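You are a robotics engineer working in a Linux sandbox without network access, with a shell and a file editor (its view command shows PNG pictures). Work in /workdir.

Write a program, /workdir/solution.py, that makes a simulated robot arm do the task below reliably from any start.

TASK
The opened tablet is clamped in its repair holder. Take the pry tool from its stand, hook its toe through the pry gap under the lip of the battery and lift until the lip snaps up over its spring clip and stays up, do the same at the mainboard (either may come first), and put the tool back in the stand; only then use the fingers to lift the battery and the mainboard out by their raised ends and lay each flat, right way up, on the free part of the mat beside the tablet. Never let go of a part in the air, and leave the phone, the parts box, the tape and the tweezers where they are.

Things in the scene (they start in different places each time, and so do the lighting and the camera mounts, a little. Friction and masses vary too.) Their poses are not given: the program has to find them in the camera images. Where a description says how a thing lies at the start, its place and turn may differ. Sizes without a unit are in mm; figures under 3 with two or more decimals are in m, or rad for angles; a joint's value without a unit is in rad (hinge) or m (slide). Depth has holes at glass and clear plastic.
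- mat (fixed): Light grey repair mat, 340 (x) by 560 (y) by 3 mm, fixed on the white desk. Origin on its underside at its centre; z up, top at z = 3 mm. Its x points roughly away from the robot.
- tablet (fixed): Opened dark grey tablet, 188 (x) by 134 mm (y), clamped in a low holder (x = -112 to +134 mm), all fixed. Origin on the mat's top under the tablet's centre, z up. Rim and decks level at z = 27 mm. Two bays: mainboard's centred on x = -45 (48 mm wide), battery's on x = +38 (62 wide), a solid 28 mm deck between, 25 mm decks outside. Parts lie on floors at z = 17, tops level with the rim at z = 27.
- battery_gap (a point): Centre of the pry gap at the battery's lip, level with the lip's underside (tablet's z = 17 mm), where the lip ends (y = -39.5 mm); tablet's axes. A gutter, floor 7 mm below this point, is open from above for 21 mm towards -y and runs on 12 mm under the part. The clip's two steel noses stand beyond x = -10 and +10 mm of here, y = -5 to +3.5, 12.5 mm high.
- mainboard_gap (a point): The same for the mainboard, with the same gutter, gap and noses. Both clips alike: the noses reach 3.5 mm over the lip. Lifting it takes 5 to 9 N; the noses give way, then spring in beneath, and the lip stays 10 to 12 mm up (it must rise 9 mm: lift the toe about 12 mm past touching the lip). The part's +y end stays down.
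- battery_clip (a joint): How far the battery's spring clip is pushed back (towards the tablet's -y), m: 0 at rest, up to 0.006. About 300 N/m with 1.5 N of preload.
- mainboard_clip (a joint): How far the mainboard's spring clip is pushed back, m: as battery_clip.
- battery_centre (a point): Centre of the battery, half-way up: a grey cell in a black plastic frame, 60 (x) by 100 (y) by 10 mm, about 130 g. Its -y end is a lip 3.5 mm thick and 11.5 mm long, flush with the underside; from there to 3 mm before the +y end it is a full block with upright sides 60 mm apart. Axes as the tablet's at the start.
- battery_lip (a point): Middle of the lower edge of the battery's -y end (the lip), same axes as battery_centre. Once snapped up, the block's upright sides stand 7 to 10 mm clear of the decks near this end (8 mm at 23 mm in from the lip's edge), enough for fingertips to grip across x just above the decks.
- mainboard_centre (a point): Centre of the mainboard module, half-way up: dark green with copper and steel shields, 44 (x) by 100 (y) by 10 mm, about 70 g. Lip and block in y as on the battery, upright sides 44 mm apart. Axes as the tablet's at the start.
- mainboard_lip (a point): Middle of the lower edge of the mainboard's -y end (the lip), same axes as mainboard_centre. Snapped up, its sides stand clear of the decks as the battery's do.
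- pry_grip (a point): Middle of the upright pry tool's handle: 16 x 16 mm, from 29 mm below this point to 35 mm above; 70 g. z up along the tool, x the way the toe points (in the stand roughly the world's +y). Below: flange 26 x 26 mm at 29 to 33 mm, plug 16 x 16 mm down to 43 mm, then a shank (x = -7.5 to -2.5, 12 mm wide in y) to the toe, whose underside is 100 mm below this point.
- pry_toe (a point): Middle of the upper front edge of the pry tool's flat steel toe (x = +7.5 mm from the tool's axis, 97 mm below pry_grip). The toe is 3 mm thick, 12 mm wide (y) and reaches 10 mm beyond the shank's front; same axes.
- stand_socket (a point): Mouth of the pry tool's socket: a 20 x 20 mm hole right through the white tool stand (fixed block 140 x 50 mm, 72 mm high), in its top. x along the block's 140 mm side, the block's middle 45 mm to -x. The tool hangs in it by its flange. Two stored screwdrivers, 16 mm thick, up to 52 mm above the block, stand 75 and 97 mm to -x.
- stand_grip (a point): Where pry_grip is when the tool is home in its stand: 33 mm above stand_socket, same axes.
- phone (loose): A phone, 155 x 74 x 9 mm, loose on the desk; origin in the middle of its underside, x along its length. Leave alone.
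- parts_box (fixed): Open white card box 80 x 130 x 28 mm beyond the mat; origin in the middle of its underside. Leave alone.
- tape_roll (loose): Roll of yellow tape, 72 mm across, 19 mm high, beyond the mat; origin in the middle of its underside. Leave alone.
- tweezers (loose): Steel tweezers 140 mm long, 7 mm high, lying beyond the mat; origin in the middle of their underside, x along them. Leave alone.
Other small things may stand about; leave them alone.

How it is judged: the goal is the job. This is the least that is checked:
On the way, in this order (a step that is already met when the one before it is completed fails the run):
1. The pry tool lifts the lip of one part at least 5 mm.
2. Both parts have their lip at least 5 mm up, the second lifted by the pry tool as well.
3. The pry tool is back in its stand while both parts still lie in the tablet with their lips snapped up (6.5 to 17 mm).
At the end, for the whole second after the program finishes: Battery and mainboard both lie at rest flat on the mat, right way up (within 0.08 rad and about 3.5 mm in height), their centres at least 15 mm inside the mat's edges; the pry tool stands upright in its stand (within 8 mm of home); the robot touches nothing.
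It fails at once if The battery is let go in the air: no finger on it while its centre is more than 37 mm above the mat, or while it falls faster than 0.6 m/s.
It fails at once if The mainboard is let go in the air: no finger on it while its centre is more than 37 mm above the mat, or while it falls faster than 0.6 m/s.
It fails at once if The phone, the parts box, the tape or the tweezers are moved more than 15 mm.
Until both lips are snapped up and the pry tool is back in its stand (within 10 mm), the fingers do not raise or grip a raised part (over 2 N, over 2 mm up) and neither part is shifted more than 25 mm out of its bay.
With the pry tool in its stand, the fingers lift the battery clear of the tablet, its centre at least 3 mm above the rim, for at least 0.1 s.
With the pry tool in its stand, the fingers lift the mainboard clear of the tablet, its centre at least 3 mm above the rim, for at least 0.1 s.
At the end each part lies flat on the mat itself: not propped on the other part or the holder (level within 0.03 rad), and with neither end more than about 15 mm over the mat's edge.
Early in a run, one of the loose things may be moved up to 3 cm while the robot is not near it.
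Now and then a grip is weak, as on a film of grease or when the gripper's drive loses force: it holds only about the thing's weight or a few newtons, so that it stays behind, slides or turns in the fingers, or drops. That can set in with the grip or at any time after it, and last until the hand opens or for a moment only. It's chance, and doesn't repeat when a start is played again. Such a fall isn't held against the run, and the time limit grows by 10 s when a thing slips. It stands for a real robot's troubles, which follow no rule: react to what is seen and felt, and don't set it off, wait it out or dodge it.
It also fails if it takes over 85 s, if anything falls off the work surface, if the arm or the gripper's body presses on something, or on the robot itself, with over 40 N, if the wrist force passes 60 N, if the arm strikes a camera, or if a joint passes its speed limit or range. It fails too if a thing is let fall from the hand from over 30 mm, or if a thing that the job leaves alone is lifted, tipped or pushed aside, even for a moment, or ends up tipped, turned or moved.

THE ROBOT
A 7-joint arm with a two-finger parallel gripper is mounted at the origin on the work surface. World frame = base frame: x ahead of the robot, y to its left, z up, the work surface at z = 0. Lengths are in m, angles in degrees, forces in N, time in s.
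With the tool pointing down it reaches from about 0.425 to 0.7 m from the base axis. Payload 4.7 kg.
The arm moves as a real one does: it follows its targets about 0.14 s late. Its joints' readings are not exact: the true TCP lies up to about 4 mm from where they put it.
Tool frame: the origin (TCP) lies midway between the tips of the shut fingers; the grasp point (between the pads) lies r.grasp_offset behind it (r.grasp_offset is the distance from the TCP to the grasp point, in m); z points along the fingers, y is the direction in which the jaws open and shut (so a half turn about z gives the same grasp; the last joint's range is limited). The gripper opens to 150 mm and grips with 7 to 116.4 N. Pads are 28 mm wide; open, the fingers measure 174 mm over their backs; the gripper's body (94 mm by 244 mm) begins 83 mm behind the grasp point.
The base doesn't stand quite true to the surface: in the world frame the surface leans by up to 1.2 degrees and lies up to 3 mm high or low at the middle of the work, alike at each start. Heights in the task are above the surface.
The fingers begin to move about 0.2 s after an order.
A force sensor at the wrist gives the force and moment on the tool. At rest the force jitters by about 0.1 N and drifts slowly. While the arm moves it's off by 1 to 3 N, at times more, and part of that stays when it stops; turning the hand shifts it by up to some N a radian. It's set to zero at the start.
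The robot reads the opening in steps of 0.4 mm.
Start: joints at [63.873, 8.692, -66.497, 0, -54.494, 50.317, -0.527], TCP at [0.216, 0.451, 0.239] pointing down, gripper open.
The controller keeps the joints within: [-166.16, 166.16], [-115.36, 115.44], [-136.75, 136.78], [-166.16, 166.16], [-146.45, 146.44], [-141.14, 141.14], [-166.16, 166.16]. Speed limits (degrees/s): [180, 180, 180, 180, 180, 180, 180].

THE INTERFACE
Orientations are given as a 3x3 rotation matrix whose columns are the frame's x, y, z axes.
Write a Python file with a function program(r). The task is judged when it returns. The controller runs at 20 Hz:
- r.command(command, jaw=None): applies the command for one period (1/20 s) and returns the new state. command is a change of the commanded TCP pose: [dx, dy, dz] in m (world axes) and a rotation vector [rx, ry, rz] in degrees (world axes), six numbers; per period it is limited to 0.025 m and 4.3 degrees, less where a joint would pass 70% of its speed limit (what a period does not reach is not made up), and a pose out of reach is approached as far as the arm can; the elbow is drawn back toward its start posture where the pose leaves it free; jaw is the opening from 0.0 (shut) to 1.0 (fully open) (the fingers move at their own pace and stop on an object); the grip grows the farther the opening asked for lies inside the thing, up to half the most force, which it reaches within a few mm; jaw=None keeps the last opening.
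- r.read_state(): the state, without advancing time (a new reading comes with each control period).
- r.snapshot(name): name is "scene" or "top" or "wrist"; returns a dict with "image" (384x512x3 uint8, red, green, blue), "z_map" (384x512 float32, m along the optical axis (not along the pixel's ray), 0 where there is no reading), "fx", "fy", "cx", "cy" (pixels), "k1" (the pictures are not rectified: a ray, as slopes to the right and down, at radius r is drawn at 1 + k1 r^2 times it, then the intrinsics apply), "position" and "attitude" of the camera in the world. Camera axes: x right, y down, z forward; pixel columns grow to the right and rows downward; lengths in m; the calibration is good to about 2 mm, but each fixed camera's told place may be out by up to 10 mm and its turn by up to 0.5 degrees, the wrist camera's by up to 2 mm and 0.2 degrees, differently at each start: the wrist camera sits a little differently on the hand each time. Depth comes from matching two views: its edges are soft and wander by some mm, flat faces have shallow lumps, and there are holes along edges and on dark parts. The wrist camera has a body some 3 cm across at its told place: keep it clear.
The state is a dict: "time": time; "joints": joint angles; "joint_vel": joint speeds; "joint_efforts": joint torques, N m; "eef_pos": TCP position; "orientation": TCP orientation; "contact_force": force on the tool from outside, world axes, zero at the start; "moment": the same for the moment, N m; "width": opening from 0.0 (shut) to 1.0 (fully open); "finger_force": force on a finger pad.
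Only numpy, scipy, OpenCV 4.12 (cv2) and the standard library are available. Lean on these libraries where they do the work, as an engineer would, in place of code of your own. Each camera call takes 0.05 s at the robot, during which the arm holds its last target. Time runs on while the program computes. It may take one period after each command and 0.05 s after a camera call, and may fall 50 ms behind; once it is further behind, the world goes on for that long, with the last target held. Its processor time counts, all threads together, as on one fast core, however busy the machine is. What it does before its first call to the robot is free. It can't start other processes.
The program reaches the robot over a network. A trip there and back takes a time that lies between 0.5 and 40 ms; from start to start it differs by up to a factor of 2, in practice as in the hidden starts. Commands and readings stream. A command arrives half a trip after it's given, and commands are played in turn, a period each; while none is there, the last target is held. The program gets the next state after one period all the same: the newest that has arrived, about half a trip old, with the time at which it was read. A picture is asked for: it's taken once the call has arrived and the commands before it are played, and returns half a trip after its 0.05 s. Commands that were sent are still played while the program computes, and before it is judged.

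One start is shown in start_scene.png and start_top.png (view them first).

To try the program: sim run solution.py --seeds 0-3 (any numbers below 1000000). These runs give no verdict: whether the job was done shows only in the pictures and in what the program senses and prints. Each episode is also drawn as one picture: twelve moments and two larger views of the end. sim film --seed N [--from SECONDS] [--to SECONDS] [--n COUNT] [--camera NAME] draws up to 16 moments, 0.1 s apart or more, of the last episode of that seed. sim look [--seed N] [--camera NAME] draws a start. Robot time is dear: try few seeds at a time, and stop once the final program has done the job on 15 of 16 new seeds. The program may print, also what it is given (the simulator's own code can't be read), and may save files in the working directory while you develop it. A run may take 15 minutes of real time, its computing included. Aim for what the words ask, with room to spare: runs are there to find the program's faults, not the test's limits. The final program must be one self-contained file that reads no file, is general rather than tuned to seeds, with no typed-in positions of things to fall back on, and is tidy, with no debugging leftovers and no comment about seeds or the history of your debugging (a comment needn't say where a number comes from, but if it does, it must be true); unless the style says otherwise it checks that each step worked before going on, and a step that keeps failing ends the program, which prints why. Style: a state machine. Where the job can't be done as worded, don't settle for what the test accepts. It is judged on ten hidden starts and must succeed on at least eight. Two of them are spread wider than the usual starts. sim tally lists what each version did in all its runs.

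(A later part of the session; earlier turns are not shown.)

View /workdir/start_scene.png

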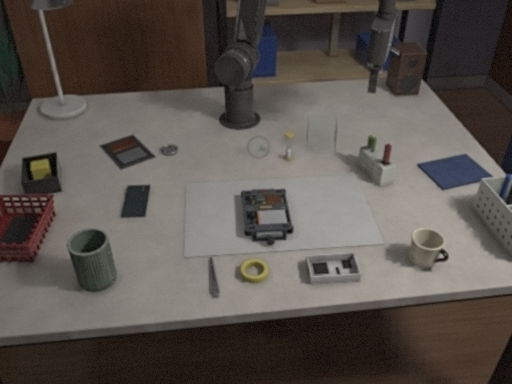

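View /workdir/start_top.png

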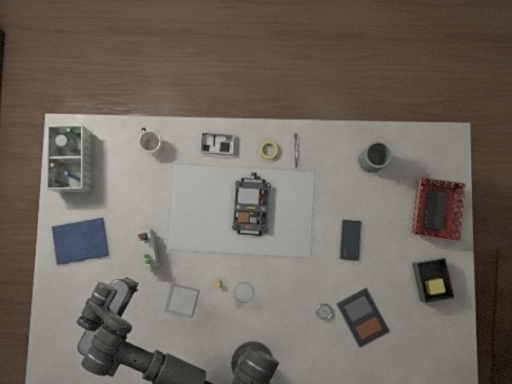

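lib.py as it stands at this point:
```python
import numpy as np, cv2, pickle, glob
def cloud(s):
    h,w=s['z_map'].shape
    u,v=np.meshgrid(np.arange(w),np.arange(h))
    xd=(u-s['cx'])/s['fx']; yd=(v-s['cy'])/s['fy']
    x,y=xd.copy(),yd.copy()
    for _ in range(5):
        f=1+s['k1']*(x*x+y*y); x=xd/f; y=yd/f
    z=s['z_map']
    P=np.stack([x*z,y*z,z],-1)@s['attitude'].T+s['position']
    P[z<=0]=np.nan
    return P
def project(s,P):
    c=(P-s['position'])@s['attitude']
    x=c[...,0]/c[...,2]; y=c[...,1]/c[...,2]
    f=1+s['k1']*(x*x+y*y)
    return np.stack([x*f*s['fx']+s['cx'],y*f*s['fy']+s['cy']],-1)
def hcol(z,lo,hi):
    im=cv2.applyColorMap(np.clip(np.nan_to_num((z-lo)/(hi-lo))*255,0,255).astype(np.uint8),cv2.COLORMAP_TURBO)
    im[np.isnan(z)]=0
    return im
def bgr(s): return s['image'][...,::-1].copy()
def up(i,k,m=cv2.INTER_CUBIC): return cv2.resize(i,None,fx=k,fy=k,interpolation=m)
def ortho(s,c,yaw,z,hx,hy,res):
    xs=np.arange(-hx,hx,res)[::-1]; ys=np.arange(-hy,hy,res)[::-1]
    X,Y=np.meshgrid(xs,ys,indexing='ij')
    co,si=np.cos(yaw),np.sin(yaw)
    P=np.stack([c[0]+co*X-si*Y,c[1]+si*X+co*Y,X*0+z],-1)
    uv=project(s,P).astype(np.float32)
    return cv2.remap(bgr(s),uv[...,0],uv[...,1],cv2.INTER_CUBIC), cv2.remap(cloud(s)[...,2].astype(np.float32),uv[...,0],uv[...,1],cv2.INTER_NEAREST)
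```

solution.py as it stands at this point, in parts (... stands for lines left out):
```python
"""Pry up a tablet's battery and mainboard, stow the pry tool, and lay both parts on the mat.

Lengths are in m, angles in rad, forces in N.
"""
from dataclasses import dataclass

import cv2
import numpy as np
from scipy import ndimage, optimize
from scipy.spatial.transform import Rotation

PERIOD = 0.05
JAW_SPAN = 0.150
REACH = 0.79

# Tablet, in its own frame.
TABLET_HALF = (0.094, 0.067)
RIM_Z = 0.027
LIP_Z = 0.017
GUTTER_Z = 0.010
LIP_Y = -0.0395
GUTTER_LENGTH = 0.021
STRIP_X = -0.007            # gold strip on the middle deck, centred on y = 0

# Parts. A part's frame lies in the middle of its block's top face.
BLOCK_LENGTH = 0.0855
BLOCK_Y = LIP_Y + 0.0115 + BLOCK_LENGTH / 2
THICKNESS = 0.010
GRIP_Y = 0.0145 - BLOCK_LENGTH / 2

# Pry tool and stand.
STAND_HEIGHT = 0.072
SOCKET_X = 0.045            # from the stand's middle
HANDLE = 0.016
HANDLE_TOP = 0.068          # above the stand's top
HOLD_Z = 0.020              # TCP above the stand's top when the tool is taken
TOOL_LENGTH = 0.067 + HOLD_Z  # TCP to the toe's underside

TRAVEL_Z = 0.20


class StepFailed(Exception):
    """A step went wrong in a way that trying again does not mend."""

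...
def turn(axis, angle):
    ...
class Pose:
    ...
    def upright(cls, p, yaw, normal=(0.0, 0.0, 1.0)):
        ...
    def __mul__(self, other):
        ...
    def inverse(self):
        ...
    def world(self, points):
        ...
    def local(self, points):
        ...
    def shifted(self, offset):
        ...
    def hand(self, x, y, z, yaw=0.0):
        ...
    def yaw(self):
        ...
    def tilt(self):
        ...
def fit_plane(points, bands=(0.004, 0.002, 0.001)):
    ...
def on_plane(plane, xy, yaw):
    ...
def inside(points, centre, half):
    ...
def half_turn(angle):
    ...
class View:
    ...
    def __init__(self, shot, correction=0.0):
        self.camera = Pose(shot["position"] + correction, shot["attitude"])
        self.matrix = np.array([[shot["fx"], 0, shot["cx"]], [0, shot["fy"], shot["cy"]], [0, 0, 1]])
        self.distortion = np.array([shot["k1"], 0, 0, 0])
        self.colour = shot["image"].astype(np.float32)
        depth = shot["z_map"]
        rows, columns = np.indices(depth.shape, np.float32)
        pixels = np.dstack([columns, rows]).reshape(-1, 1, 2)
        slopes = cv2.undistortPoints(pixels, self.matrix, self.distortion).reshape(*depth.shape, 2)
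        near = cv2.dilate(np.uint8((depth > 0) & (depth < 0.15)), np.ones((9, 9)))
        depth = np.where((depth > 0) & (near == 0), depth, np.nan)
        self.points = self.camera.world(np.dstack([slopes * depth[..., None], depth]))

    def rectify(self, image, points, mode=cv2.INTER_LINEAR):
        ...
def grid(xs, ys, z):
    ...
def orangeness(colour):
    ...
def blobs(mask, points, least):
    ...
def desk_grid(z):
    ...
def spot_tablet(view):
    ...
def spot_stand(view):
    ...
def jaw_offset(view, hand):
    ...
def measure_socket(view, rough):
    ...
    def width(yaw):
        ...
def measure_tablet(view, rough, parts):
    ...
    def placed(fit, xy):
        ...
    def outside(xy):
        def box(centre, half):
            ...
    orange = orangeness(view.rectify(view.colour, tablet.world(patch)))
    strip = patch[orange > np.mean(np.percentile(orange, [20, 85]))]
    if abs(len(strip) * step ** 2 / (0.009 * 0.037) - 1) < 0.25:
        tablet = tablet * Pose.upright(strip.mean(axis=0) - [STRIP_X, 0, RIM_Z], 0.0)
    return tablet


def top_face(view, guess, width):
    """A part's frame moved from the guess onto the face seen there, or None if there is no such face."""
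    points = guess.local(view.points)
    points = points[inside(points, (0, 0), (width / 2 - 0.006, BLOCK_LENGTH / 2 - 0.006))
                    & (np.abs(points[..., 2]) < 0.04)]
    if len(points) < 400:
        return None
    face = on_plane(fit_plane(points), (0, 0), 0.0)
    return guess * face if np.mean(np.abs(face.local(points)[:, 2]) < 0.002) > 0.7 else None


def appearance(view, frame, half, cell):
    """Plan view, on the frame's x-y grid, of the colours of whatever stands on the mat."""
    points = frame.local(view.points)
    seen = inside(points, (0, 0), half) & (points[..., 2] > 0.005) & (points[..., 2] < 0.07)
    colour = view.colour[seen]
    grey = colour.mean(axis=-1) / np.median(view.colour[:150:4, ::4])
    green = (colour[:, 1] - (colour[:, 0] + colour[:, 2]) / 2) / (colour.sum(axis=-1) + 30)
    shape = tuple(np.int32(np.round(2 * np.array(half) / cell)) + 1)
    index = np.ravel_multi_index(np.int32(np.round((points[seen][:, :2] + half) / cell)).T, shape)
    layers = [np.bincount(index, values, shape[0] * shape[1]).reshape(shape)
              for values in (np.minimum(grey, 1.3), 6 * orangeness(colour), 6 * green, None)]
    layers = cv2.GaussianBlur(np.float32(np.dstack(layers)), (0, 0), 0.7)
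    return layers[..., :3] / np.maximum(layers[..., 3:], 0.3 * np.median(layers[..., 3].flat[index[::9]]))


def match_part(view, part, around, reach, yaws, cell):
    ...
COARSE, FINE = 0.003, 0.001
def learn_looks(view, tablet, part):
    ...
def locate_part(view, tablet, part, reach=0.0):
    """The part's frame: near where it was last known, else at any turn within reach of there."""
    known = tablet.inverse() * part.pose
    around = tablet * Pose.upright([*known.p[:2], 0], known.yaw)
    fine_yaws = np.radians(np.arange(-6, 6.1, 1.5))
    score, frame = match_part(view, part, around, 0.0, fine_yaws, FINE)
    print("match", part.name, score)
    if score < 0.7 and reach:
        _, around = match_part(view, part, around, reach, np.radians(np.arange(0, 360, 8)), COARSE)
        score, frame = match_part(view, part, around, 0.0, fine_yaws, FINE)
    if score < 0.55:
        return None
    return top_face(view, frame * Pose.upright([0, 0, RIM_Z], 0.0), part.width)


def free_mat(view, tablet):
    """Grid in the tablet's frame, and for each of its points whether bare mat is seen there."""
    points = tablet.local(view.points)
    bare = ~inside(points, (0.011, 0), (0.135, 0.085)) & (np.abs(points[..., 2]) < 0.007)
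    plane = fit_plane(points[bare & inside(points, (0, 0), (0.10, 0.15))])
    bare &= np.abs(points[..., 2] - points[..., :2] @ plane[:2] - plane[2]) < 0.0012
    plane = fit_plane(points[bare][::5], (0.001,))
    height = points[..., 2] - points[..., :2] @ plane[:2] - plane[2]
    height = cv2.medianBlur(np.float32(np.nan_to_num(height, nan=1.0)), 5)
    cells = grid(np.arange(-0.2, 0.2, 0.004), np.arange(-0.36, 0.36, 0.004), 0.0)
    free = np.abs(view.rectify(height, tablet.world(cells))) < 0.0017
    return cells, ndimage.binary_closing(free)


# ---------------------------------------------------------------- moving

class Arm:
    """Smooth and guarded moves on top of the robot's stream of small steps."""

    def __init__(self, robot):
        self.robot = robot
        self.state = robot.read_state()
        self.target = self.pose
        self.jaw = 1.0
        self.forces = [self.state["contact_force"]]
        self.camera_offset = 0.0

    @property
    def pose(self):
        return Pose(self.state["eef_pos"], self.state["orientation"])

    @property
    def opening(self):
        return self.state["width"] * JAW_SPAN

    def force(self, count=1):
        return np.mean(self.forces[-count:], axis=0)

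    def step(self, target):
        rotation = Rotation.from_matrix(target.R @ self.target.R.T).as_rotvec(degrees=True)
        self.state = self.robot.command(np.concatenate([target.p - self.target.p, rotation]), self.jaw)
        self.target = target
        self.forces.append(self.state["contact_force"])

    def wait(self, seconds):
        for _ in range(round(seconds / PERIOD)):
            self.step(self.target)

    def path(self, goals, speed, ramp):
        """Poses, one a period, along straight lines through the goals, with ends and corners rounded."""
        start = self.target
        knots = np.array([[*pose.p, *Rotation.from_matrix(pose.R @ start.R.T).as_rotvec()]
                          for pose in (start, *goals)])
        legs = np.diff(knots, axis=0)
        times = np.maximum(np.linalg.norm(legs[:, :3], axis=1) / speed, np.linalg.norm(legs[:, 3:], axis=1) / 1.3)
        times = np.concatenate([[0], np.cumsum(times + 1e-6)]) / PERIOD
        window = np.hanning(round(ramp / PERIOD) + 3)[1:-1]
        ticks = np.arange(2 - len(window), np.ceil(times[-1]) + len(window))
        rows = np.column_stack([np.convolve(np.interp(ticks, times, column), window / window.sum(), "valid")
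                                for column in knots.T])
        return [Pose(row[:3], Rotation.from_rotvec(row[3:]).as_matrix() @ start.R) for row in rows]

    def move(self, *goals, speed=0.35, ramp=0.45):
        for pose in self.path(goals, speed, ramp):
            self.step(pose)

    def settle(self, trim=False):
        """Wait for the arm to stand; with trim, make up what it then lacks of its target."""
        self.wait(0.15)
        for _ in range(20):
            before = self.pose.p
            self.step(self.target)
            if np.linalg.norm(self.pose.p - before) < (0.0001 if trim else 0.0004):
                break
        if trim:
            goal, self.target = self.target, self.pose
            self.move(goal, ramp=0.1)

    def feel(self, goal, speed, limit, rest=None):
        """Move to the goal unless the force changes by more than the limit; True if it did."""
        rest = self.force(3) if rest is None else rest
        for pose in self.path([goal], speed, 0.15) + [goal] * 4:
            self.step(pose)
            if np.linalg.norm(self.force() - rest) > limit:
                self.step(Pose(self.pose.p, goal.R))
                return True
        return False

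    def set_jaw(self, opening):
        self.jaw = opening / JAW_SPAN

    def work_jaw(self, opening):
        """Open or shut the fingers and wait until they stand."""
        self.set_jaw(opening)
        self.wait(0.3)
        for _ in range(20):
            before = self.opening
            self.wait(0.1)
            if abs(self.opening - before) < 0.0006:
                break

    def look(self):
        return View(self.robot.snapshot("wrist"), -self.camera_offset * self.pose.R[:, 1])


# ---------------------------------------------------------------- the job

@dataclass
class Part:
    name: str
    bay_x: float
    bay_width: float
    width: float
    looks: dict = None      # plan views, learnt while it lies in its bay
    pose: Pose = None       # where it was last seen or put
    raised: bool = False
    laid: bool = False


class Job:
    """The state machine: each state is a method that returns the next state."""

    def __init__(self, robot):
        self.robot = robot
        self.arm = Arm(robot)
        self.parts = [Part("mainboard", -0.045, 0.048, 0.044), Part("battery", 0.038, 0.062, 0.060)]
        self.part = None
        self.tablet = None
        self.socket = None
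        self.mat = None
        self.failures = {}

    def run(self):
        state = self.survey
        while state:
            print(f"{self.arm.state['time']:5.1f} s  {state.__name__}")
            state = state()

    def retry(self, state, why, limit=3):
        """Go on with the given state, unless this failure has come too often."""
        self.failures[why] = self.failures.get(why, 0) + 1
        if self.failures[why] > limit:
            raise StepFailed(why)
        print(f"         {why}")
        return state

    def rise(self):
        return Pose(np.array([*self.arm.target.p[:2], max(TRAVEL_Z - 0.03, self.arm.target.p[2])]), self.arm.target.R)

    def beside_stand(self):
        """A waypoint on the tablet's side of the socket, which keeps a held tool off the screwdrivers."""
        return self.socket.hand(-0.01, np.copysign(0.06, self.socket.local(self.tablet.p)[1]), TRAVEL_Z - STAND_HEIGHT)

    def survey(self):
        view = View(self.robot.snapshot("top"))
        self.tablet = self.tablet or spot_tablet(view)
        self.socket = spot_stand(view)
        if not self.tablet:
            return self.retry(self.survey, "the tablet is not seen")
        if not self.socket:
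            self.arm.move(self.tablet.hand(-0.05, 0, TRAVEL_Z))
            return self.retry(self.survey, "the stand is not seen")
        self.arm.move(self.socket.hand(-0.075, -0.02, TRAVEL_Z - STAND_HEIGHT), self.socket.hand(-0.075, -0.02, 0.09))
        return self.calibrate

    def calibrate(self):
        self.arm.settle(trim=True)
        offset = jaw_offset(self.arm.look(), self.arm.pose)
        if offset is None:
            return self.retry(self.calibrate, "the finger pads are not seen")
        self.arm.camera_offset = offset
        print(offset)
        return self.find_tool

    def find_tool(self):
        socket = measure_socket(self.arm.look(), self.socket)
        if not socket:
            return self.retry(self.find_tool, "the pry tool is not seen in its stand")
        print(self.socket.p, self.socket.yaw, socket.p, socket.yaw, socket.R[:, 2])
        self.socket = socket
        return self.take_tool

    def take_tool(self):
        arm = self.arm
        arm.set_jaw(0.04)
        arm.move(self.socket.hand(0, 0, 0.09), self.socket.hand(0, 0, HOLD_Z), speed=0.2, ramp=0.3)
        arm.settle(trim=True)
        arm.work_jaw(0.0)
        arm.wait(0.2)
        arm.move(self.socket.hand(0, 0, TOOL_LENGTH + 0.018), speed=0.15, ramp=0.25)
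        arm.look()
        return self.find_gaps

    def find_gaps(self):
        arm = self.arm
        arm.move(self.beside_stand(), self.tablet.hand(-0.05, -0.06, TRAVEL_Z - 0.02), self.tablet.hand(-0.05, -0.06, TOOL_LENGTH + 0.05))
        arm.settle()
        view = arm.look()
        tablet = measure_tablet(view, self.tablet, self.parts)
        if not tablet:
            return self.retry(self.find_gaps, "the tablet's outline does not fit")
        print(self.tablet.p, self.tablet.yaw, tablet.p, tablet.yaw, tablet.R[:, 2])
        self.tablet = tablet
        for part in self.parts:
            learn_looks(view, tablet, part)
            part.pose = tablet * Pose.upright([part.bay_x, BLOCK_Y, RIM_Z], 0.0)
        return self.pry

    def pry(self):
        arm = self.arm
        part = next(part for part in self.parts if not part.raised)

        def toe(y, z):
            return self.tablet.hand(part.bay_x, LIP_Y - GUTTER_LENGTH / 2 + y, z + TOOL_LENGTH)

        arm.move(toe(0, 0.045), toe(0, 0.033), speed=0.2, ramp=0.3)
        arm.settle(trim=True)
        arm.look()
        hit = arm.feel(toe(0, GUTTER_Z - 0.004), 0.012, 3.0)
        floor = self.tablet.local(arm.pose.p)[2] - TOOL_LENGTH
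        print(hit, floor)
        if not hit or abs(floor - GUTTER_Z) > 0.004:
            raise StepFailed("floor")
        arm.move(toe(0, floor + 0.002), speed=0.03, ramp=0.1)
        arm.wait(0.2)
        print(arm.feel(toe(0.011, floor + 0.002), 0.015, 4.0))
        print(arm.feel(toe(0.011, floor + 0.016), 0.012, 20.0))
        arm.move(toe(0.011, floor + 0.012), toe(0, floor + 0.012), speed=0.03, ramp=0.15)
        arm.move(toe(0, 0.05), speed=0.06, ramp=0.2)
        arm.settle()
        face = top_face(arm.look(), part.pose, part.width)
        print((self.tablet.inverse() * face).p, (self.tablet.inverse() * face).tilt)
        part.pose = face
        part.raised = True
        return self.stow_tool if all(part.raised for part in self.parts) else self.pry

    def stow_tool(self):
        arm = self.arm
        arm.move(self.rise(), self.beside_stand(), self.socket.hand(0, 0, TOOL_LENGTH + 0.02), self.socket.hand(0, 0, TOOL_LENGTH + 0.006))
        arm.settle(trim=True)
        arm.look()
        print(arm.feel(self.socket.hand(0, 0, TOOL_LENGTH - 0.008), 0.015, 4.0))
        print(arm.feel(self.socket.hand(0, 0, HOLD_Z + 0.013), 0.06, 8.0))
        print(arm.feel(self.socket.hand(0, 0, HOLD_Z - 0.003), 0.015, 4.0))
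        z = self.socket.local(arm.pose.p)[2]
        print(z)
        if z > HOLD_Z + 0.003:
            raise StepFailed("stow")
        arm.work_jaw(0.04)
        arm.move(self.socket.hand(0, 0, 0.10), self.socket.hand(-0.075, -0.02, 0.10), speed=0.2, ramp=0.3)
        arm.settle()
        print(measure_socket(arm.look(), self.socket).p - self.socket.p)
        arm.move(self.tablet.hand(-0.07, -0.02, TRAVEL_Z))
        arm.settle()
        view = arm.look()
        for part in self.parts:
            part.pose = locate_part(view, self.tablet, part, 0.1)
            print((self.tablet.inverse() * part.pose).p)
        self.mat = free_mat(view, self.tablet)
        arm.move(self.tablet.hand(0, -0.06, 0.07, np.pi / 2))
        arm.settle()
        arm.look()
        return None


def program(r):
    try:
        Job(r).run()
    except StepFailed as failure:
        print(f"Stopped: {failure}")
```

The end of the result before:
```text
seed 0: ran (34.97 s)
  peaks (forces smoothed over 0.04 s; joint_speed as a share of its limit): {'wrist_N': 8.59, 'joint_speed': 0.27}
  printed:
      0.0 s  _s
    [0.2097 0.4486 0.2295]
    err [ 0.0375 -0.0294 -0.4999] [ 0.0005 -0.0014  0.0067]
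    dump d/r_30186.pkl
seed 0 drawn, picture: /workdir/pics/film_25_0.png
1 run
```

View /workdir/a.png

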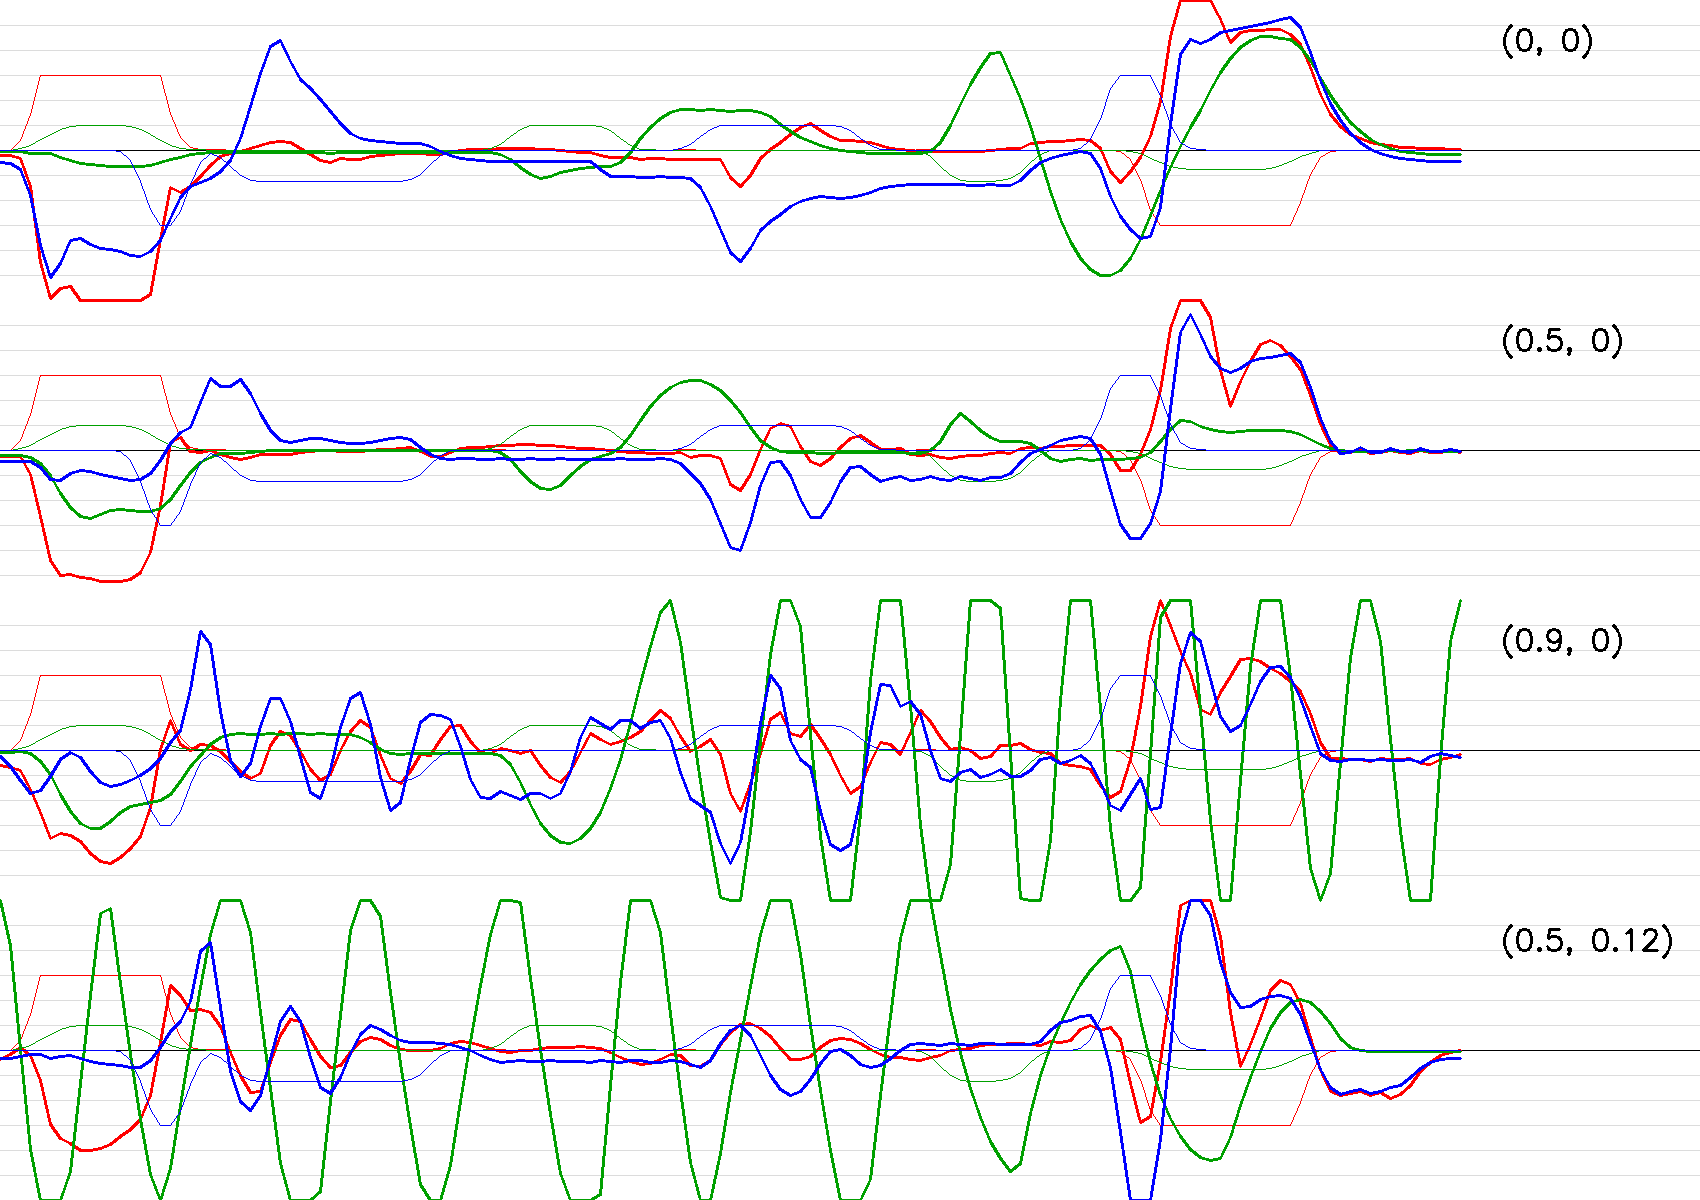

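```bash
cd /workdir; python3 - <<'E'
s=open('solution.py').read()
s=s[:s.index("# ---------------------------------------------------------------- moving")]
s=s.replace('''HOLD_Z = 0.020              # TCP above the stand's top when the tool is taken
TOOL_LENGTH = 0.067 + HOLD_Z  # TCP to the toe's underside
''','''TOE_DEPTH = 0.067           # toe's underside below the stand's top, with the tool home
FLANGE_TOP = 0.071          # above the toe's underside
PLUG_LENGTH = 0.010
TOE_HALF = 0.0075           # from the tool's axis to the toe's tip, and to the shank's back
HOLD_Z = 0.020              # TCP above the stand's top when the tool is taken
PRY_YAW = -np.pi / 2        # the toe leaves the stand along its -x; this turn points it along the tablet's +y
PICK_YAW = np.pi / 2        # jaws across a part, camera over its far end
''')
s=s.replace("GRIP_Y = 0.0145","GRIP_Y = 0.016")
s=s.replace("REACH = 0.79","REACH = 0.79\nSTART_TCP = (0.216, 0.451, 0.2385, np.radians(64.4))    # the controller's first target: x, y, z, yaw")
s=s.replace('''        near = cv2.dilate(np.uint8((depth > 0) & (depth < 0.15)), np.ones((9, 9)))
        depth = np.where((depth > 0) & (near == 0), depth, np.nan)
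''','''        depth = np.where(depth > 0.15, depth, np.nan)       # nearer than that is the hand itself
''')
s=s.replace('    print("match", part.name, score)\n','    print("match", part.name, round(score, 2))\n')
s=s.replace('''def top_face(''','''def measure_toe(view, hand, toe, grasp_offset):
    """Where a held tool's toe is in the hand, from its flange and the end of its shank.

    Only a sliver of the tool shows beside the camera's bracket, so small differences from the given toe are ignored.
    """
    points, eye = hand.local(view.points), hand.local(view.camera.p)
    x, y, z = np.moveaxis(points, -1, 0)
    flange = z[(y > 0.0085) & (y < 0.013) & (x > -0.025) & (x < 0.005) & (z > 0.002) & (z < 0.06)]
    length = np.median(flange) + FLANGE_TOP if len(flange) > 8 else toe.p[2]
    shank = (np.abs(y) < 0.007) & (np.abs(x) < 0.05) & (z > length - 0.055) & (z < length + 0.008)
    shank = ndimage.binary_opening(shank, np.ones((2, 2)))
    along = toe.p[0]
    if np.count_nonzero(shank) > 10:
        along = np.percentile(eye[0] + (x[shank] - eye[0]) * (length - eye[2]) / (z[shank] - eye[2]), 3) + TOE_HALF
    print("toe", toe.p, round(along, 4), round(length, 4), len(flange), np.count_nonzero(shank))
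    if abs(length - toe.p[2]) < 0.004 and abs(along - toe.p[0]) < 0.0035:
        return toe
    return Pose(np.array([along, 0, length]), turn("y", np.arctan2(along, length + grasp_offset)))


def top_face(''')
s=s.replace("face = on_plane(fit_plane(points), (0, 0), 0.0)","face = on_plane(fit_plane(points, (0.008, 0.004, 0.002, 0.001)), (0, 0), 0.0)")
s=s.replace('''def appearance(''','''def droop(view, guess, width):
    """How far a held part has turned about the jaws' axis from the guess, judged by its far end's height."""
    points = guess.local(view.points) - [0, GRIP_Y, 0]
    radius = np.hypot(points[..., 1], points[..., 2])
    end = points[(np.abs(points[..., 0]) < width / 2 - 0.008) & (points[..., 1] > 0) & (radius > 0.045) & (radius < 0.06)]
    return np.percentile(np.arctan2(end[:, 2], end[:, 1]), 60) if len(end) > 100 else None


def appearance(''')
a=s.index("def free_mat")
s=s[:a]+'''class Mat:
    """The bare mat round the tablet, as a grid in a frame on the mat's top."""

    CELL = 0.004

    def __init__(self, view, tablet):
        points = tablet.local(view.points)
        bare = ~inside(points, (0.011, 0), (0.135, 0.085)) & (np.abs(points[..., 2]) < 0.007)
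        plane = fit_plane(points[bare & inside(points, (0, 0), (0.10, 0.15))])
        bare &= np.abs(points[..., 2] - points[..., :2] @ plane[:2] - plane[2]) < 0.0012
        self.frame = tablet * on_plane(fit_plane(points[bare][::5], (0.001,)), (0, 0), 0.0)
        height = cv2.medianBlur(np.float32(np.nan_to_num(self.frame.local(view.points)[..., 2], nan=1.0)), 5)
        self.cells = grid(np.arange(-0.22, 0.22, self.CELL), np.arange(-0.38, 0.38, self.CELL), 0.0)
        level = np.abs(view.rectify(height, self.frame.world(self.cells), cv2.INTER_NEAREST)) < 0.0017
        self.free = ndimage.binary_opening(ndimage.binary_closing(level), np.ones((5, 5)))
        self.extent = np.zeros(self.free.shape, np.uint8)
        cv2.fillConvexPoly(self.extent, cv2.convexHull(cv2.findNonZero(np.uint8(self.free))), 1)

    def footprint(self, part, margin):
        return inside(self.frame.inverse().inverse().world(self.cells) @ np.eye(3), (0, 0), (0, 0)) | inside(
            part.pose.local(self.frame.world(self.cells)), (0, -0.004), (part.width / 2 + margin, 0.05 + margin))

    def holds(self, part):
        """Whether the part lies flat on the mat itself, inside its edges."""
        pose = self.frame.inverse() * part.pose
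        return pose.tilt < 0.03 and abs(pose.p[2] - THICKNESS) < 0.0025 and self.extent[self.footprint(part, 0)].all()

    def place_for(self, part, others):
        """Frame for the part lying on the nearest free place with room for the fingers, or None."""
        free = self.free.copy()
        for other in others:
            free &= ~self.footprint(other, 0.005)
        room = np.int32(np.array([part.width + 0.065, 0.14]) / self.CELL) | 1
        fits = ndimage.minimum_filter(free, room, mode="constant")
        world = self.frame.world(self.cells)
        behind = np.cumsum(self.extent, axis=0) * self.CELL     # the hand's long body should stay over the mat
        cost = (np.linalg.norm(world - part.pose.p, axis=-1) + 3 * np.maximum(0, 0.14 - behind)
                + 3 * np.maximum(0, np.linalg.norm(world, axis=-1) - 0.68))
        if not fits.any():
            return None
        return self.frame * Pose.upright(self.cells[fits][cost[fits].argmin()] + [0, 0, THICKNESS], 0.0)


'''.replace("inside(self.frame.inverse().inverse().world(self.cells) @ np.eye(3), (0, 0), (0, 0)) | inside(\n            part.pose.local(self.frame.world(self.cells)), (0, -0.004), (part.width / 2 + margin, 0.05 + margin))","inside(part.pose.local(self.frame.world(self.cells)), (0, -0.004), np.array([part.width / 2, 0.05]) + margin)")
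s+='''# ---------------------------------------------------------------- moving

class Arm:
    """Smooth and guarded moves on top of the robot's stream of small steps."""

    def __init__(self, robot):
        self.robot = robot
        self.state = robot.read_state()
        self.target = Pose.upright([0, 0, 0], 0.0).hand(*START_TCP)
        self.jaw = 1.0
        self.forces = [self.state["contact_force"]]
        self.camera_offset = 0.0

    @property
    def pose(self):
        return Pose(self.state["eef_pos"], self.state["orientation"])

    @property
    def opening(self):
        return self.state["width"] * JAW_SPAN

    def force(self, count=1):
        return np.mean(self.forces[-count:], axis=0)

    def grips(self, width):
        return abs(self.opening - width) < 0.004

    def step(self, target):
        rotation = Rotation.from_matrix(target.R @ self.target.R.T).as_rotvec(degrees=True)
        self.state = self.robot.command(np.concatenate([target.p - self.target.p, rotation]), self.jaw)
        self.target = target
        self.forces.append(self.state["contact_force"])

    def wait(self, seconds):
        for _ in range(round(seconds / PERIOD)):
            self.step(self.target)

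    def path(self, goals, speed, ramp):
        """Poses, one a period, along straight lines through the goals, with ends and corners rounded."""
        start = self.target
        knots = np.array([[*pose.p, *Rotation.from_matrix(pose.R @ start.R.T).as_rotvec()]
                          for pose in (start, *goals)])
        legs = np.diff(knots, axis=0)
        times = np.maximum(np.linalg.norm(legs[:, :3], axis=1) / speed, np.linalg.norm(legs[:, 3:], axis=1) / 1.3)
        times = np.concatenate([[0], np.cumsum(times + 1e-6)]) / PERIOD
        window = np.hanning(round(ramp / PERIOD) + 3)[1:-1]
        ticks = np.arange(2 - len(window), np.ceil(times[-1]) + len(window))
        rows = np.column_stack([np.convolve(np.interp(ticks, times, column), window / window.sum(), "valid")
                                for column in knots.T])
        return [Pose(row[:3], Rotation.from_rotvec(row[3:]).as_matrix() @ start.R) for row in rows]

    def move(self, *goals, speed=0.35, ramp=0.45):
        for pose in self.path(goals, speed, ramp):
            self.step(pose)

    def settle(self, tolerance=0.004):
        """Wait until the arm has crept to within the tolerance of its target and nearly stands."""
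        for _ in range(2):
            for _ in range(30):
                before = self.pose.p
                self.step(self.target)
                error = (self.pose.p - self.target.p) * [1, 1, 0.5]
                if np.linalg.norm(error) < tolerance and np.linalg.norm(self.pose.p - before) < tolerance / 5:
                    return
            print("resync", error)
            goal, self.target = self.target, self.pose      # the controller dropped part of a move: make it up
            self.move(goal, speed=0.1, ramp=0.2)

    def feel(self, goal, speed, limit):
        """Move to the goal unless more than the limiting force resists; True if it did."""
        rest = self.force(4)
        heading = (goal.p - self.target.p) / np.linalg.norm(goal.p - self.target.p)
        for pose in self.path([goal], speed, 0.15) + [goal] * 16:
            self.step(pose)
            if (rest - self.force()) @ heading > limit:
                self.step(pose.shifted(heading * ((self.pose.p - pose.p) @ heading - 0.0005)))
                return True
            if pose is goal and (goal.p - self.pose.p) @ heading < 0.001:
                break
        return False

    def set_jaw(self, opening):
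        self.jaw = opening / JAW_SPAN

    def work_jaw(self, opening):
        """Open or shut the fingers and wait until they stand."""
        self.set_jaw(opening)
        self.wait(0.35)
        for _ in range(20):
            before = self.opening
            self.wait(0.1)
            if abs(self.opening - before) < 0.0006:
                break

    def look(self):
        return View(self.robot.snapshot("wrist"), -self.camera_offset * self.pose.R[:, 1])


# ---------------------------------------------------------------- the job

@dataclass(eq=False)
class Part:
    name: str
    bay_x: float
    bay_width: float
    width: float
    looks: dict = None      # plan views, learnt while it lies in its bay
    pose: Pose = None       # where it was last seen or put
    raised: bool = False
    laid: bool = False


class Job:
    """The state machine: each state is a method that returns the next state, or None when the job is done."""

    def __init__(self, robot):
        self.robot = robot
        self.arm = Arm(robot)
        self.parts = [Part("mainboard", -0.045, 0.048, 0.044), Part("battery", 0.038, 0.062, 0.060)]
        self.part = None        # the part being worked on
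        self.held = None        # its frame in the hand's
        self.tablet = None
        self.socket = None
        self.mat = None
        self.toe = None         # middle of the held tool's underside in the hand's frame
        self.aim = 0.0          # correction, along the tablet's y, to where the toe enters a gap
        self.floor = GUTTER_Z   # height at which the toe felt the gutter's floor
        self.failures = Counter()

    def run(self):
        state = self.survey
        while state:
            print(f"{self.arm.state['time']:5.1f} s  {state.__name__}")
            state = state()

    def retry(self, state, why, limit=3):
        """Go on with the given state, unless this failure has come too often."""
        self.failures[why] += 1
        if self.failures[why] > limit:
            raise StepFailed(why)
        print(f"         {why}")
        return state

    # Waypoints and checks shared by the states.

    def above(self, height):
        """The present target, raised to at least this height."""
        return self.arm.target.shifted([0, 0, max(0.0, height - self.arm.target.p[2])])

    def over_stand(self, height=0.09):
        """Camera above the socket."""
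        return self.socket.hand(-0.075, -0.02, height)

    def toe_at_socket(self, x, y, z):
        return self.socket.hand(x, y, z) * self.toe.inverse()

    def beside_stand(self):
        """On the tablet's side of the socket, which keeps a held tool off the screwdrivers."""
        return self.toe_at_socket(-0.01, np.copysign(0.06, self.socket.local(self.tablet.p)[1]), 0.04)

    def toe_at_gap(self, y, z):
        """The toe y beyond the middle of the present part's gap, its underside at the tablet's z."""
        return self.tablet.hand(self.part.bay_x, LIP_Y - GUTTER_LENGTH / 2 + self.aim + y, z, PRY_YAW) * self.toe.inverse()

    def toe_in(self, frame):
        return frame.local(self.arm.pose.world(self.toe.p))

    def tool_slipped(self, view):
        """Whether the tool has slid or turned in the fingers; if so, its new place in the hand is kept."""
        if not self.arm.grips(HANDLE):
            raise StepFailed("the pry tool has fallen out of the hand")
        toe = measure_toe(view, self.arm.pose, self.toe, self.robot.grasp_offset)
        if toe is not self.toe:
            toe = measure_toe(self.arm.look(), self.arm.pose, self.toe, self.robot.grasp_offset)
        slipped, self.toe = toe is not self.toe, toe
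        return slipped

    # Fetching the tool.

    def survey(self):
        view = View(self.robot.snapshot("top"))
        self.tablet = self.tablet or spot_tablet(view)
        self.socket = spot_stand(view)
        if not self.tablet:
            return self.retry(self.survey, "the tablet is not seen")
        if not self.socket:
            self.arm.move(self.tablet.hand(-0.05, 0, TRAVEL_Z))
            return self.retry(self.survey, "the stand is not seen")
        self.arm.move(self.over_stand(TRAVEL_Z - STAND_HEIGHT), self.over_stand())
        return self.calibrate

    def calibrate(self):
        self.arm.settle(0.002)
        offset = jaw_offset(self.arm.look(), self.arm.pose)
        if offset is None:
            return self.retry(self.calibrate, "the finger pads are not seen")
        self.arm.camera_offset = offset
        return self.find_tool

    def find_tool(self):
        socket = measure_socket(self.arm.look(), self.socket)
        if not socket:
            return self.retry(self.find_tool, "the pry tool is not seen standing in its stand")
        print(self.socket.p, socket.p, socket.yaw, socket.R[:, 2])
        if all(part.raised for part in self.parts):
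            if np.linalg.norm(socket.p - self.socket.p) > 0.006:
                raise StepFailed("the pry tool stands askew in its stand")
            return self.overview
        self.socket = socket
        return self.take_tool

    def take_tool(self):
        arm = self.arm
        arm.set_jaw(0.04)
        arm.move(self.socket.hand(0, 0, 0.09), self.socket.hand(0, 0, HOLD_Z), speed=0.2, ramp=0.3)
        arm.settle(0.001)
        arm.work_jaw(0.0)
        if arm.grips(HANDLE):
            self.toe = Pose(arm.pose.local(self.socket.world([0, 0, -TOE_DEPTH])) * [1, 0, 1], np.eye(3))
            arm.move(self.socket.hand(0, 0, HOLD_Z + TOE_DEPTH + 0.022), speed=0.13, ramp=0.3)
            arm.settle()
        if not arm.grips(HANDLE):
            return self.retry(self.leave_tool, "the pry tool stayed behind")
        if self.tool_slipped(arm.look()):
            return self.retry(self.stow_tool, "the pry tool slipped in the fingers")
        arm.move(self.beside_stand(), self.tablet.hand(-0.02, 0.085, TRAVEL_Z - 0.02, PRY_YAW), self.over_gaps())
        return self.inspect_lips

    # Prying.

    def over_gaps(self):
        """Camera above the tablet, the held tool clear of it."""
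        return self.tablet.hand(-0.02, 0.085, 0.058, PRY_YAW) * self.toe.inverse()

    def inspect_lips(self):
        self.arm.settle(0.002)
        view = self.arm.look()
        if not self.parts[0].looks:
            tablet = measure_tablet(view, self.tablet, self.parts)
            if not tablet:
                return self.retry(self.inspect_lips, "the tablet's outline does not fit")
            print(self.tablet.p, tablet.p, tablet.yaw, tablet.R[:, 2])
            self.tablet = tablet
            for part in self.parts:
                learn_looks(view, tablet, part)
        for part in self.parts:
            part.pose = top_face(view, self.tablet * Pose.upright([part.bay_x, BLOCK_Y, RIM_Z], 0.0), part.width)
            if not part.pose:
                return self.retry(self.inspect_lips, f"the {part.name} is not seen in its bay")
            lift = self.tablet.local(part.pose.world([0, LIP_Y - BLOCK_Y, 0]))[2] - RIM_Z
            print(part.name, "lip", lift)
            if part.raised and lift < 0.007:
                self.retry(None, f"the {part.name}'s lip did not stay up")
            part.raised = lift >= 0.007
        if self.tool_slipped(view):
            return self.retry(self.carry_tool_back, "the pry tool slipped in the fingers")
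        return self.carry_tool_back if all(part.raised for part in self.parts) else self.enter_gap

    def enter_gap(self):
        arm = self.arm
        self.part = next(part for part in self.parts if not part.raised)
        arm.move(self.toe_at_gap(0, 0.052), self.toe_at_gap(0, 0.034), speed=0.2, ramp=0.35)
        arm.settle(0.0009)
        touched = arm.feel(self.toe_at_gap(0, GUTTER_Z - 0.005), 0.02, 3.0)
        self.floor = self.toe_in(self.tablet)[2]
        print("floor", touched, self.toe_in(self.tablet))
        if touched and self.floor < GUTTER_Z + 0.004:
            return self.hook_lip
        if touched:
            on_rim = abs(self.floor - RIM_Z + 0.0005) < 0.0018
            self.aim += 0.0025 if on_rim else -0.0025
        arm.move(self.toe_at_gap(0, 0.058), self.over_gaps(), speed=0.2, ramp=0.3)
        return self.retry(self.inspect_lips, "the toe did not find the gutter's floor", 4)

    def hook_lip(self):
        arm = self.arm
        arm.wait(0.15)
        blocked = arm.feel(self.toe_at_gap(0.0105, self.floor + 0.0005), 0.018, 2.5)
        reached = self.toe_in(self.tablet)[1] + TOE_HALF - self.aim - LIP_Y
        print("hook", blocked, self.toe_in(self.tablet))
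        if reached > 0.004:
            return self.lift_lip
        arm.move(self.toe_at_gap(0, self.floor + 0.001), speed=0.015, ramp=0.2)
        arm.settle(0.0015)
        arm.move(self.toe_at_gap(0, 0.058), self.over_gaps(), speed=0.1, ramp=0.3)
        return self.retry(self.inspect_lips, "the toe did not go under the lip")

    def lift_lip(self):
        arm = self.arm
        rest, first = arm.force(2)[2], len(arm.forces)
        top = self.floor + 0.0165
        jammed = arm.feel(arm.target.shifted(self.tablet.R[:, 2] * (top - self.floor)), 0.018, 20.0)
        load = rest - np.array(arm.forces[first:])[:, 2]
        print("lift", jammed, self.toe_in(self.tablet), load.max(), load[-1])
        snapped = not jammed and load.max() - load[-1] > 2.5
        arm.move(self.toe_at_gap(-0.002, top + 0.002), speed=0.025, ramp=0.15)
        arm.wait(0.15)
        self.part.raised = True
        if snapped and not all(part.raised for part in self.parts):
            arm.move(self.toe_at_gap(-0.003, 0.052), speed=0.1, ramp=0.2)
            return self.enter_gap
        arm.move(self.toe_at_gap(-0.003, 0.062), self.over_gaps(), speed=0.2, ramp=0.3)
        return self.inspect_lips

    # Putting the tool back.

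    def carry_tool_back(self):
        self.arm.move(self.above(TRAVEL_Z - 0.02), self.beside_stand(), self.toe_at_socket(0, 0, 0.024))
        self.arm.settle()
        self.tool_slipped(self.arm.look())
        return self.stow_tool

    def stow_tool(self):
        arm = self.arm
        lifted = 0.005
        for x, y in [(0, 0), (0.003, 0), (-0.003, 0), (0, 0.0025), (0, -0.0025), (0.006, 0), (-0.006, 0)]:
            arm.move(self.toe_at_socket(x, y, lifted), speed=0.08, ramp=0.2)
            arm.settle(0.0009)
            for depth, speed, limit in ((0.006, 0.02, 3.0), (TOE_DEPTH - PLUG_LENGTH - 0.004, 0.07, 5.0),
                                        (TOE_DEPTH + 0.005, 0.02, 3.5)):
                if -depth < lifted and arm.feel(self.toe_at_socket(x, y, -depth), speed, limit):
                    break
            toe = self.toe_in(self.socket)
            print("stow", toe)
            if toe[2] < 0.004 - TOE_DEPTH:
                return self.leave_tool
            lifted = toe[2] + 0.006
            arm.move(self.toe_at_socket(x, y, lifted), speed=0.05, ramp=0.1)
        raise StepFailed("the pry tool does not go into its socket")

    def leave_tool(self):
        self.arm.work_jaw(0.04)
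        self.arm.move(self.socket.hand(0, 0, 0.10), self.over_stand(0.10), speed=0.25, ramp=0.3)
        self.arm.settle()
        return self.find_tool

    # Lifting the parts out.

    def overview(self):
        arm = self.arm
        arm.move(self.above(0.12), self.tablet.hand(-0.06, -0.02, TRAVEL_Z + 0.01))
        arm.settle()
        view = arm.look()
        self.mat = Mat(view, self.tablet)
        for part in self.parts:
            pose = locate_part(view, self.tablet, part, reach=0.16)
            if pose:
                part.pose = pose
                part.laid = self.mat.holds(part)
        return self.next_part

    def next_part(self):
        self.part = next((part for part in reversed(self.parts) if not part.laid), None)
        return self.grip_part if self.part else None

    def part_frame(self):
        """The part's frame for the hand: upright, unless the part leans more than a snapped-up lip makes it."""
        pose = self.part.pose
        steep = (self.tablet.inverse() * pose).tilt > 0.17
        return Pose.upright(pose.world([0, GRIP_Y, 0]), pose.yaw, (pose if steep else self.tablet).R[:, 2])

    def grip_part(self):
        arm, part = self.arm, self.part
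        arm.set_jaw(part.width + 0.016)
        arm.move(self.above(0.075), self.part_frame().hand(0, -0.03, 0.04, PICK_YAW))
        arm.settle(0.003)
        pose = locate_part(arm.look(), self.tablet, part)
        if not pose:
            return self.retry(self.overview, f"the {part.name} is not where it was")
        part.pose = pose
        print(part.name, (self.tablet.inverse() * pose).p, (self.tablet.inverse() * pose).tilt)
        frame = self.part_frame()
        arm.move(frame.hand(0, 0, 0.025, PICK_YAW), frame.hand(0, 0, 0.004, PICK_YAW), speed=0.15, ramp=0.3)
        arm.settle(0.0012)
        touched = arm.feel(frame.hand(0, 0, -0.0125, PICK_YAW), 0.02, 3.0)
        print("deck", touched, frame.local(arm.pose.p))
        if frame.local(arm.pose.p)[2] > -0.004:
            return self.retry(self.grip_part, f"the fingers do not get down beside the {part.name}")
        arm.work_jaw(0.0)
        if not arm.grips(part.width):
            arm.work_jaw(part.width + 0.016)
            return self.retry(self.grip_part, f"the fingers did not grip the {part.name}")
        self.held = arm.pose.inverse() * part.pose
        self.held.p[1] = 0.0
        return self.lift_part

    def still_held(self):
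        """Whether the part is in the fingers; a turn in them is taken into its frame in the hand."""
        if not self.arm.grips(self.part.width):
            return False
        angle = droop(self.arm.look(), self.arm.pose * self.held, self.part.width)
        print("droop", angle)
        if angle is not None and abs(angle) > 0.05:
            pivot = Pose.upright([0, GRIP_Y, -0.004], 0.0)
            self.held = self.held * pivot * Pose(np.zeros(3), turn("x", max(angle, -0.5))) * pivot.inverse()
        return True

    def part_lost(self):
        self.arm.work_jaw(self.part.width + 0.016)
        return self.retry(self.overview, f"the {self.part.name} slipped from the fingers")

    def lift_part(self):
        arm = self.arm
        lowest = self.tablet.local(self.part.pose.world([[0, 0.046, -THICKNESS], [0, -0.054, -THICKNESS]]))[:, 2].min()
        if arm.feel(arm.target.shifted(self.tablet.R[:, 2] * max(0.042 - lowest, 0.015)), 0.045, 15.0):
            arm.feel(self.part.pose * self.held.inverse(), 0.02, 20.0)
            arm.work_jaw(self.part.width + 0.016)
            return self.retry(self.grip_part, f"the {self.part.name} is stuck")
        return self.carry_part if self.still_held() else self.part_lost

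    def carry_part(self):
        arm, part = self.arm, self.part
        place = self.mat.place_for(part, [other for other in self.parts if other is not part])
        if not place:
            raise StepFailed(f"there is no room on the mat for the {part.name}")
        print("place", self.tablet.local(place.p))
        level = Pose(arm.pose.world(self.held.p), place.R)
        level = level.shifted([0, 0, max(0.0, place.p[2] + 0.044 - level.p[2])])
        part.pose = place
        arm.move(*(pose * self.held.inverse() for pose in (level, place.shifted([0, 0, level.p[2] - place.p[2]]))),
                 speed=0.2, ramp=0.4)
        arm.settle(0.006)
        return self.lay_part if self.still_held() else self.part_lost

    def lay_part(self):
        arm, part = self.arm, self.part

        def over_place(height):
            return part.pose.shifted([0, 0, height]) * self.held.inverse()

        touched = arm.feel(over_place(0.009), 0.06, 5.0) or arm.feel(over_place(-0.008), 0.02, 3.0)
        gap = arm.pose.p[2] - over_place(0).p[2]
        print("laid", touched, gap)
        if touched and gap > 0.004:         # one end hangs low: press on until the part has turned flat
            arm.feel(over_place(-0.003), 0.02, 12.0)
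        if not touched and arm.grips(part.width):
            arm.move(over_place(0.03), speed=0.1, ramp=0.2)
            return self.retry(self.lay_part, f"the {part.name} is not felt to touch the mat", 1)
        arm.work_jaw(part.width + 0.016)
        frame = self.part_frame()
        arm.move(frame.hand(0, 0, 0.04, PICK_YAW), frame.hand(0, -0.03, 0.055, PICK_YAW), speed=0.2, ramp=0.3)
        return self.check_part

    def check_part(self):
        part = self.part
        self.arm.settle()
        pose = locate_part(self.arm.look(), self.tablet, part)
        if pose:
            part.pose = pose
            print((self.mat.frame.inverse() * pose).p, (self.mat.frame.inverse() * pose).tilt)
        if not pose or not self.mat.holds(part):
            return self.retry(self.overview, f"the {part.name} does not lie flat on the mat")
        part.laid = True
        return self.next_part


def program(r):
    try:
        Job(r).run()
        print("Done: both parts lie on the mat and the pry tool is in its stand.")
    except StepFailed as failure:
        print(f"Stopped: {failure}.")
'''
s=s.replace("from dataclasses","from collections import Counter\nfrom dataclasses")
open('solution.py','w').write(s)
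E
python3 - <<'E'
from lib import *
from solution import *
np.set_printoptions(precision=4,suppress=True)
for f in ('12532','08045','06694','28591','30186'):
  try:
    o=pickle.load(open('d/r_%s.pkl'%f,'rb'))
    S=[s for s in o['shots'] if s['name']=='wrist']
    for s in S[2:]: measure_toe(View(s),Pose(s['s']['eef_pos'],s['s']['orientation']),Pose(np.array([0,0,.087]),np.eye(3)),.0115)
    v=View(S[1]); so=measure_socket(v,Pose(*o['socket'])); P=so.local(v.points); b=P[inside(P,(-.02,0),(.06,.04))&(abs(P[...,2])<.003)]
    print(f,'block',np.percentile(b[:,1],[1,99]).mean(),np.percentile(b[:,0],99.5))
  except Exception as e: print(e)
o=pickle.load(open('d/p1_647.pkl','rb')); parts=[Part("mainboard", -0.045, 0.048, 0.044), Part("battery", 0.038, 0.062, 0.060)]
v=View(o['t4']); T=measure_tablet(v,Pose.upright([*o['T'][1],0],o['T'][2]),parts)
import time
for p in parts:
    learn_looks(v,T,p); p.pose=T*Pose.upright([p.bay_x,BLOCK_Y,RIM_Z],0)
    for k in ('t5','t1'):
        t=time.time();q=locate_part(View(o[k]),T,p); print(T.local(q.p),q.yaw-T.yaw,time.time()-t)
    p.pose=T*Pose.upright([p.bay_x+.05,.1,RIM_Z],1)
    t=time.time();q=locate_part(View(o['t5']),T,p,.16); print(T.local(q.p),q.yaw-T.yaw,time.time()-t); p.pose=q
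m=Mat(View(o['t5']),T); print([T.local(m.place_for(p,[]).p) for p in parts])
cv2.imwrite('a.png',up(np.uint8(m.free*120+m.extent*120)[::-1,::-1],4,0))
E
```

View /workdir/a.png

```text
toe [0.    0.    0.087] -0.0153 0.089 78 45
toe [0.    0.    0.087] 0.0 0.0867 67 8
toe [0.    0.    0.087] 0.0021 0.087 75 18
12532 block -0.00028875180411796174 0.022740355576307016
toe [0.    0.    0.087] 0.0022 0.089 46 105
toe [0.    0.    0.087] 0.0032 0.0875 47 93
toe [0.    0.    0.087] 0.0032 0.0906 38 81
08045 block 1.548865796397597e-05 0.022367689890017726
toe [0.    0.    0.087] -0.0173 0.0873 35 91
toe [0.    0.    0.087] 0.0045 0.0868 40 80
toe [0.    0.    0.087] 0.0036 0.0869 35 94
06694 block 0.00027957380486025307 0.02268028862822107
toe [0.    0.    0.087] 0.003 0.089 51 57
toe [0.    0.    0.087] 0.0031 0.0866 53 57
toe [0.    0.    0.087] 0.0025 0.0864 49 53
28591 block -0.0006022237196890504 0.022528308662733854
list index out of range
match mainboard 0.89
[-0.046   0.0148  0.0283] -7.023494680367948e-05 0.05407452583312988
match mainboard 0.9
[-0.044   0.0128  0.0287] 8.735433778737922e-05 0.04834699630737305
match mainboard 0.18
[-0.0455  0.0143  0.0283] -0.0036337087109113986 0.21279335021972656
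match battery 0.96
[0.037  0.0138 0.028 ] 6.0911911927905016e-05 0.04743075370788574
match battery 0.96
[0.039  0.0117 0.0282] 6.124954071747013e-05 0.04978060722351074
match battery 0.14
[0.0374 0.0133 0.028 ] -0.0035066793804288954 0.21834611892700195
[array([-0.028,  0.144,  0.011]), array([0.032 , 0.148 , 0.0109])]
```

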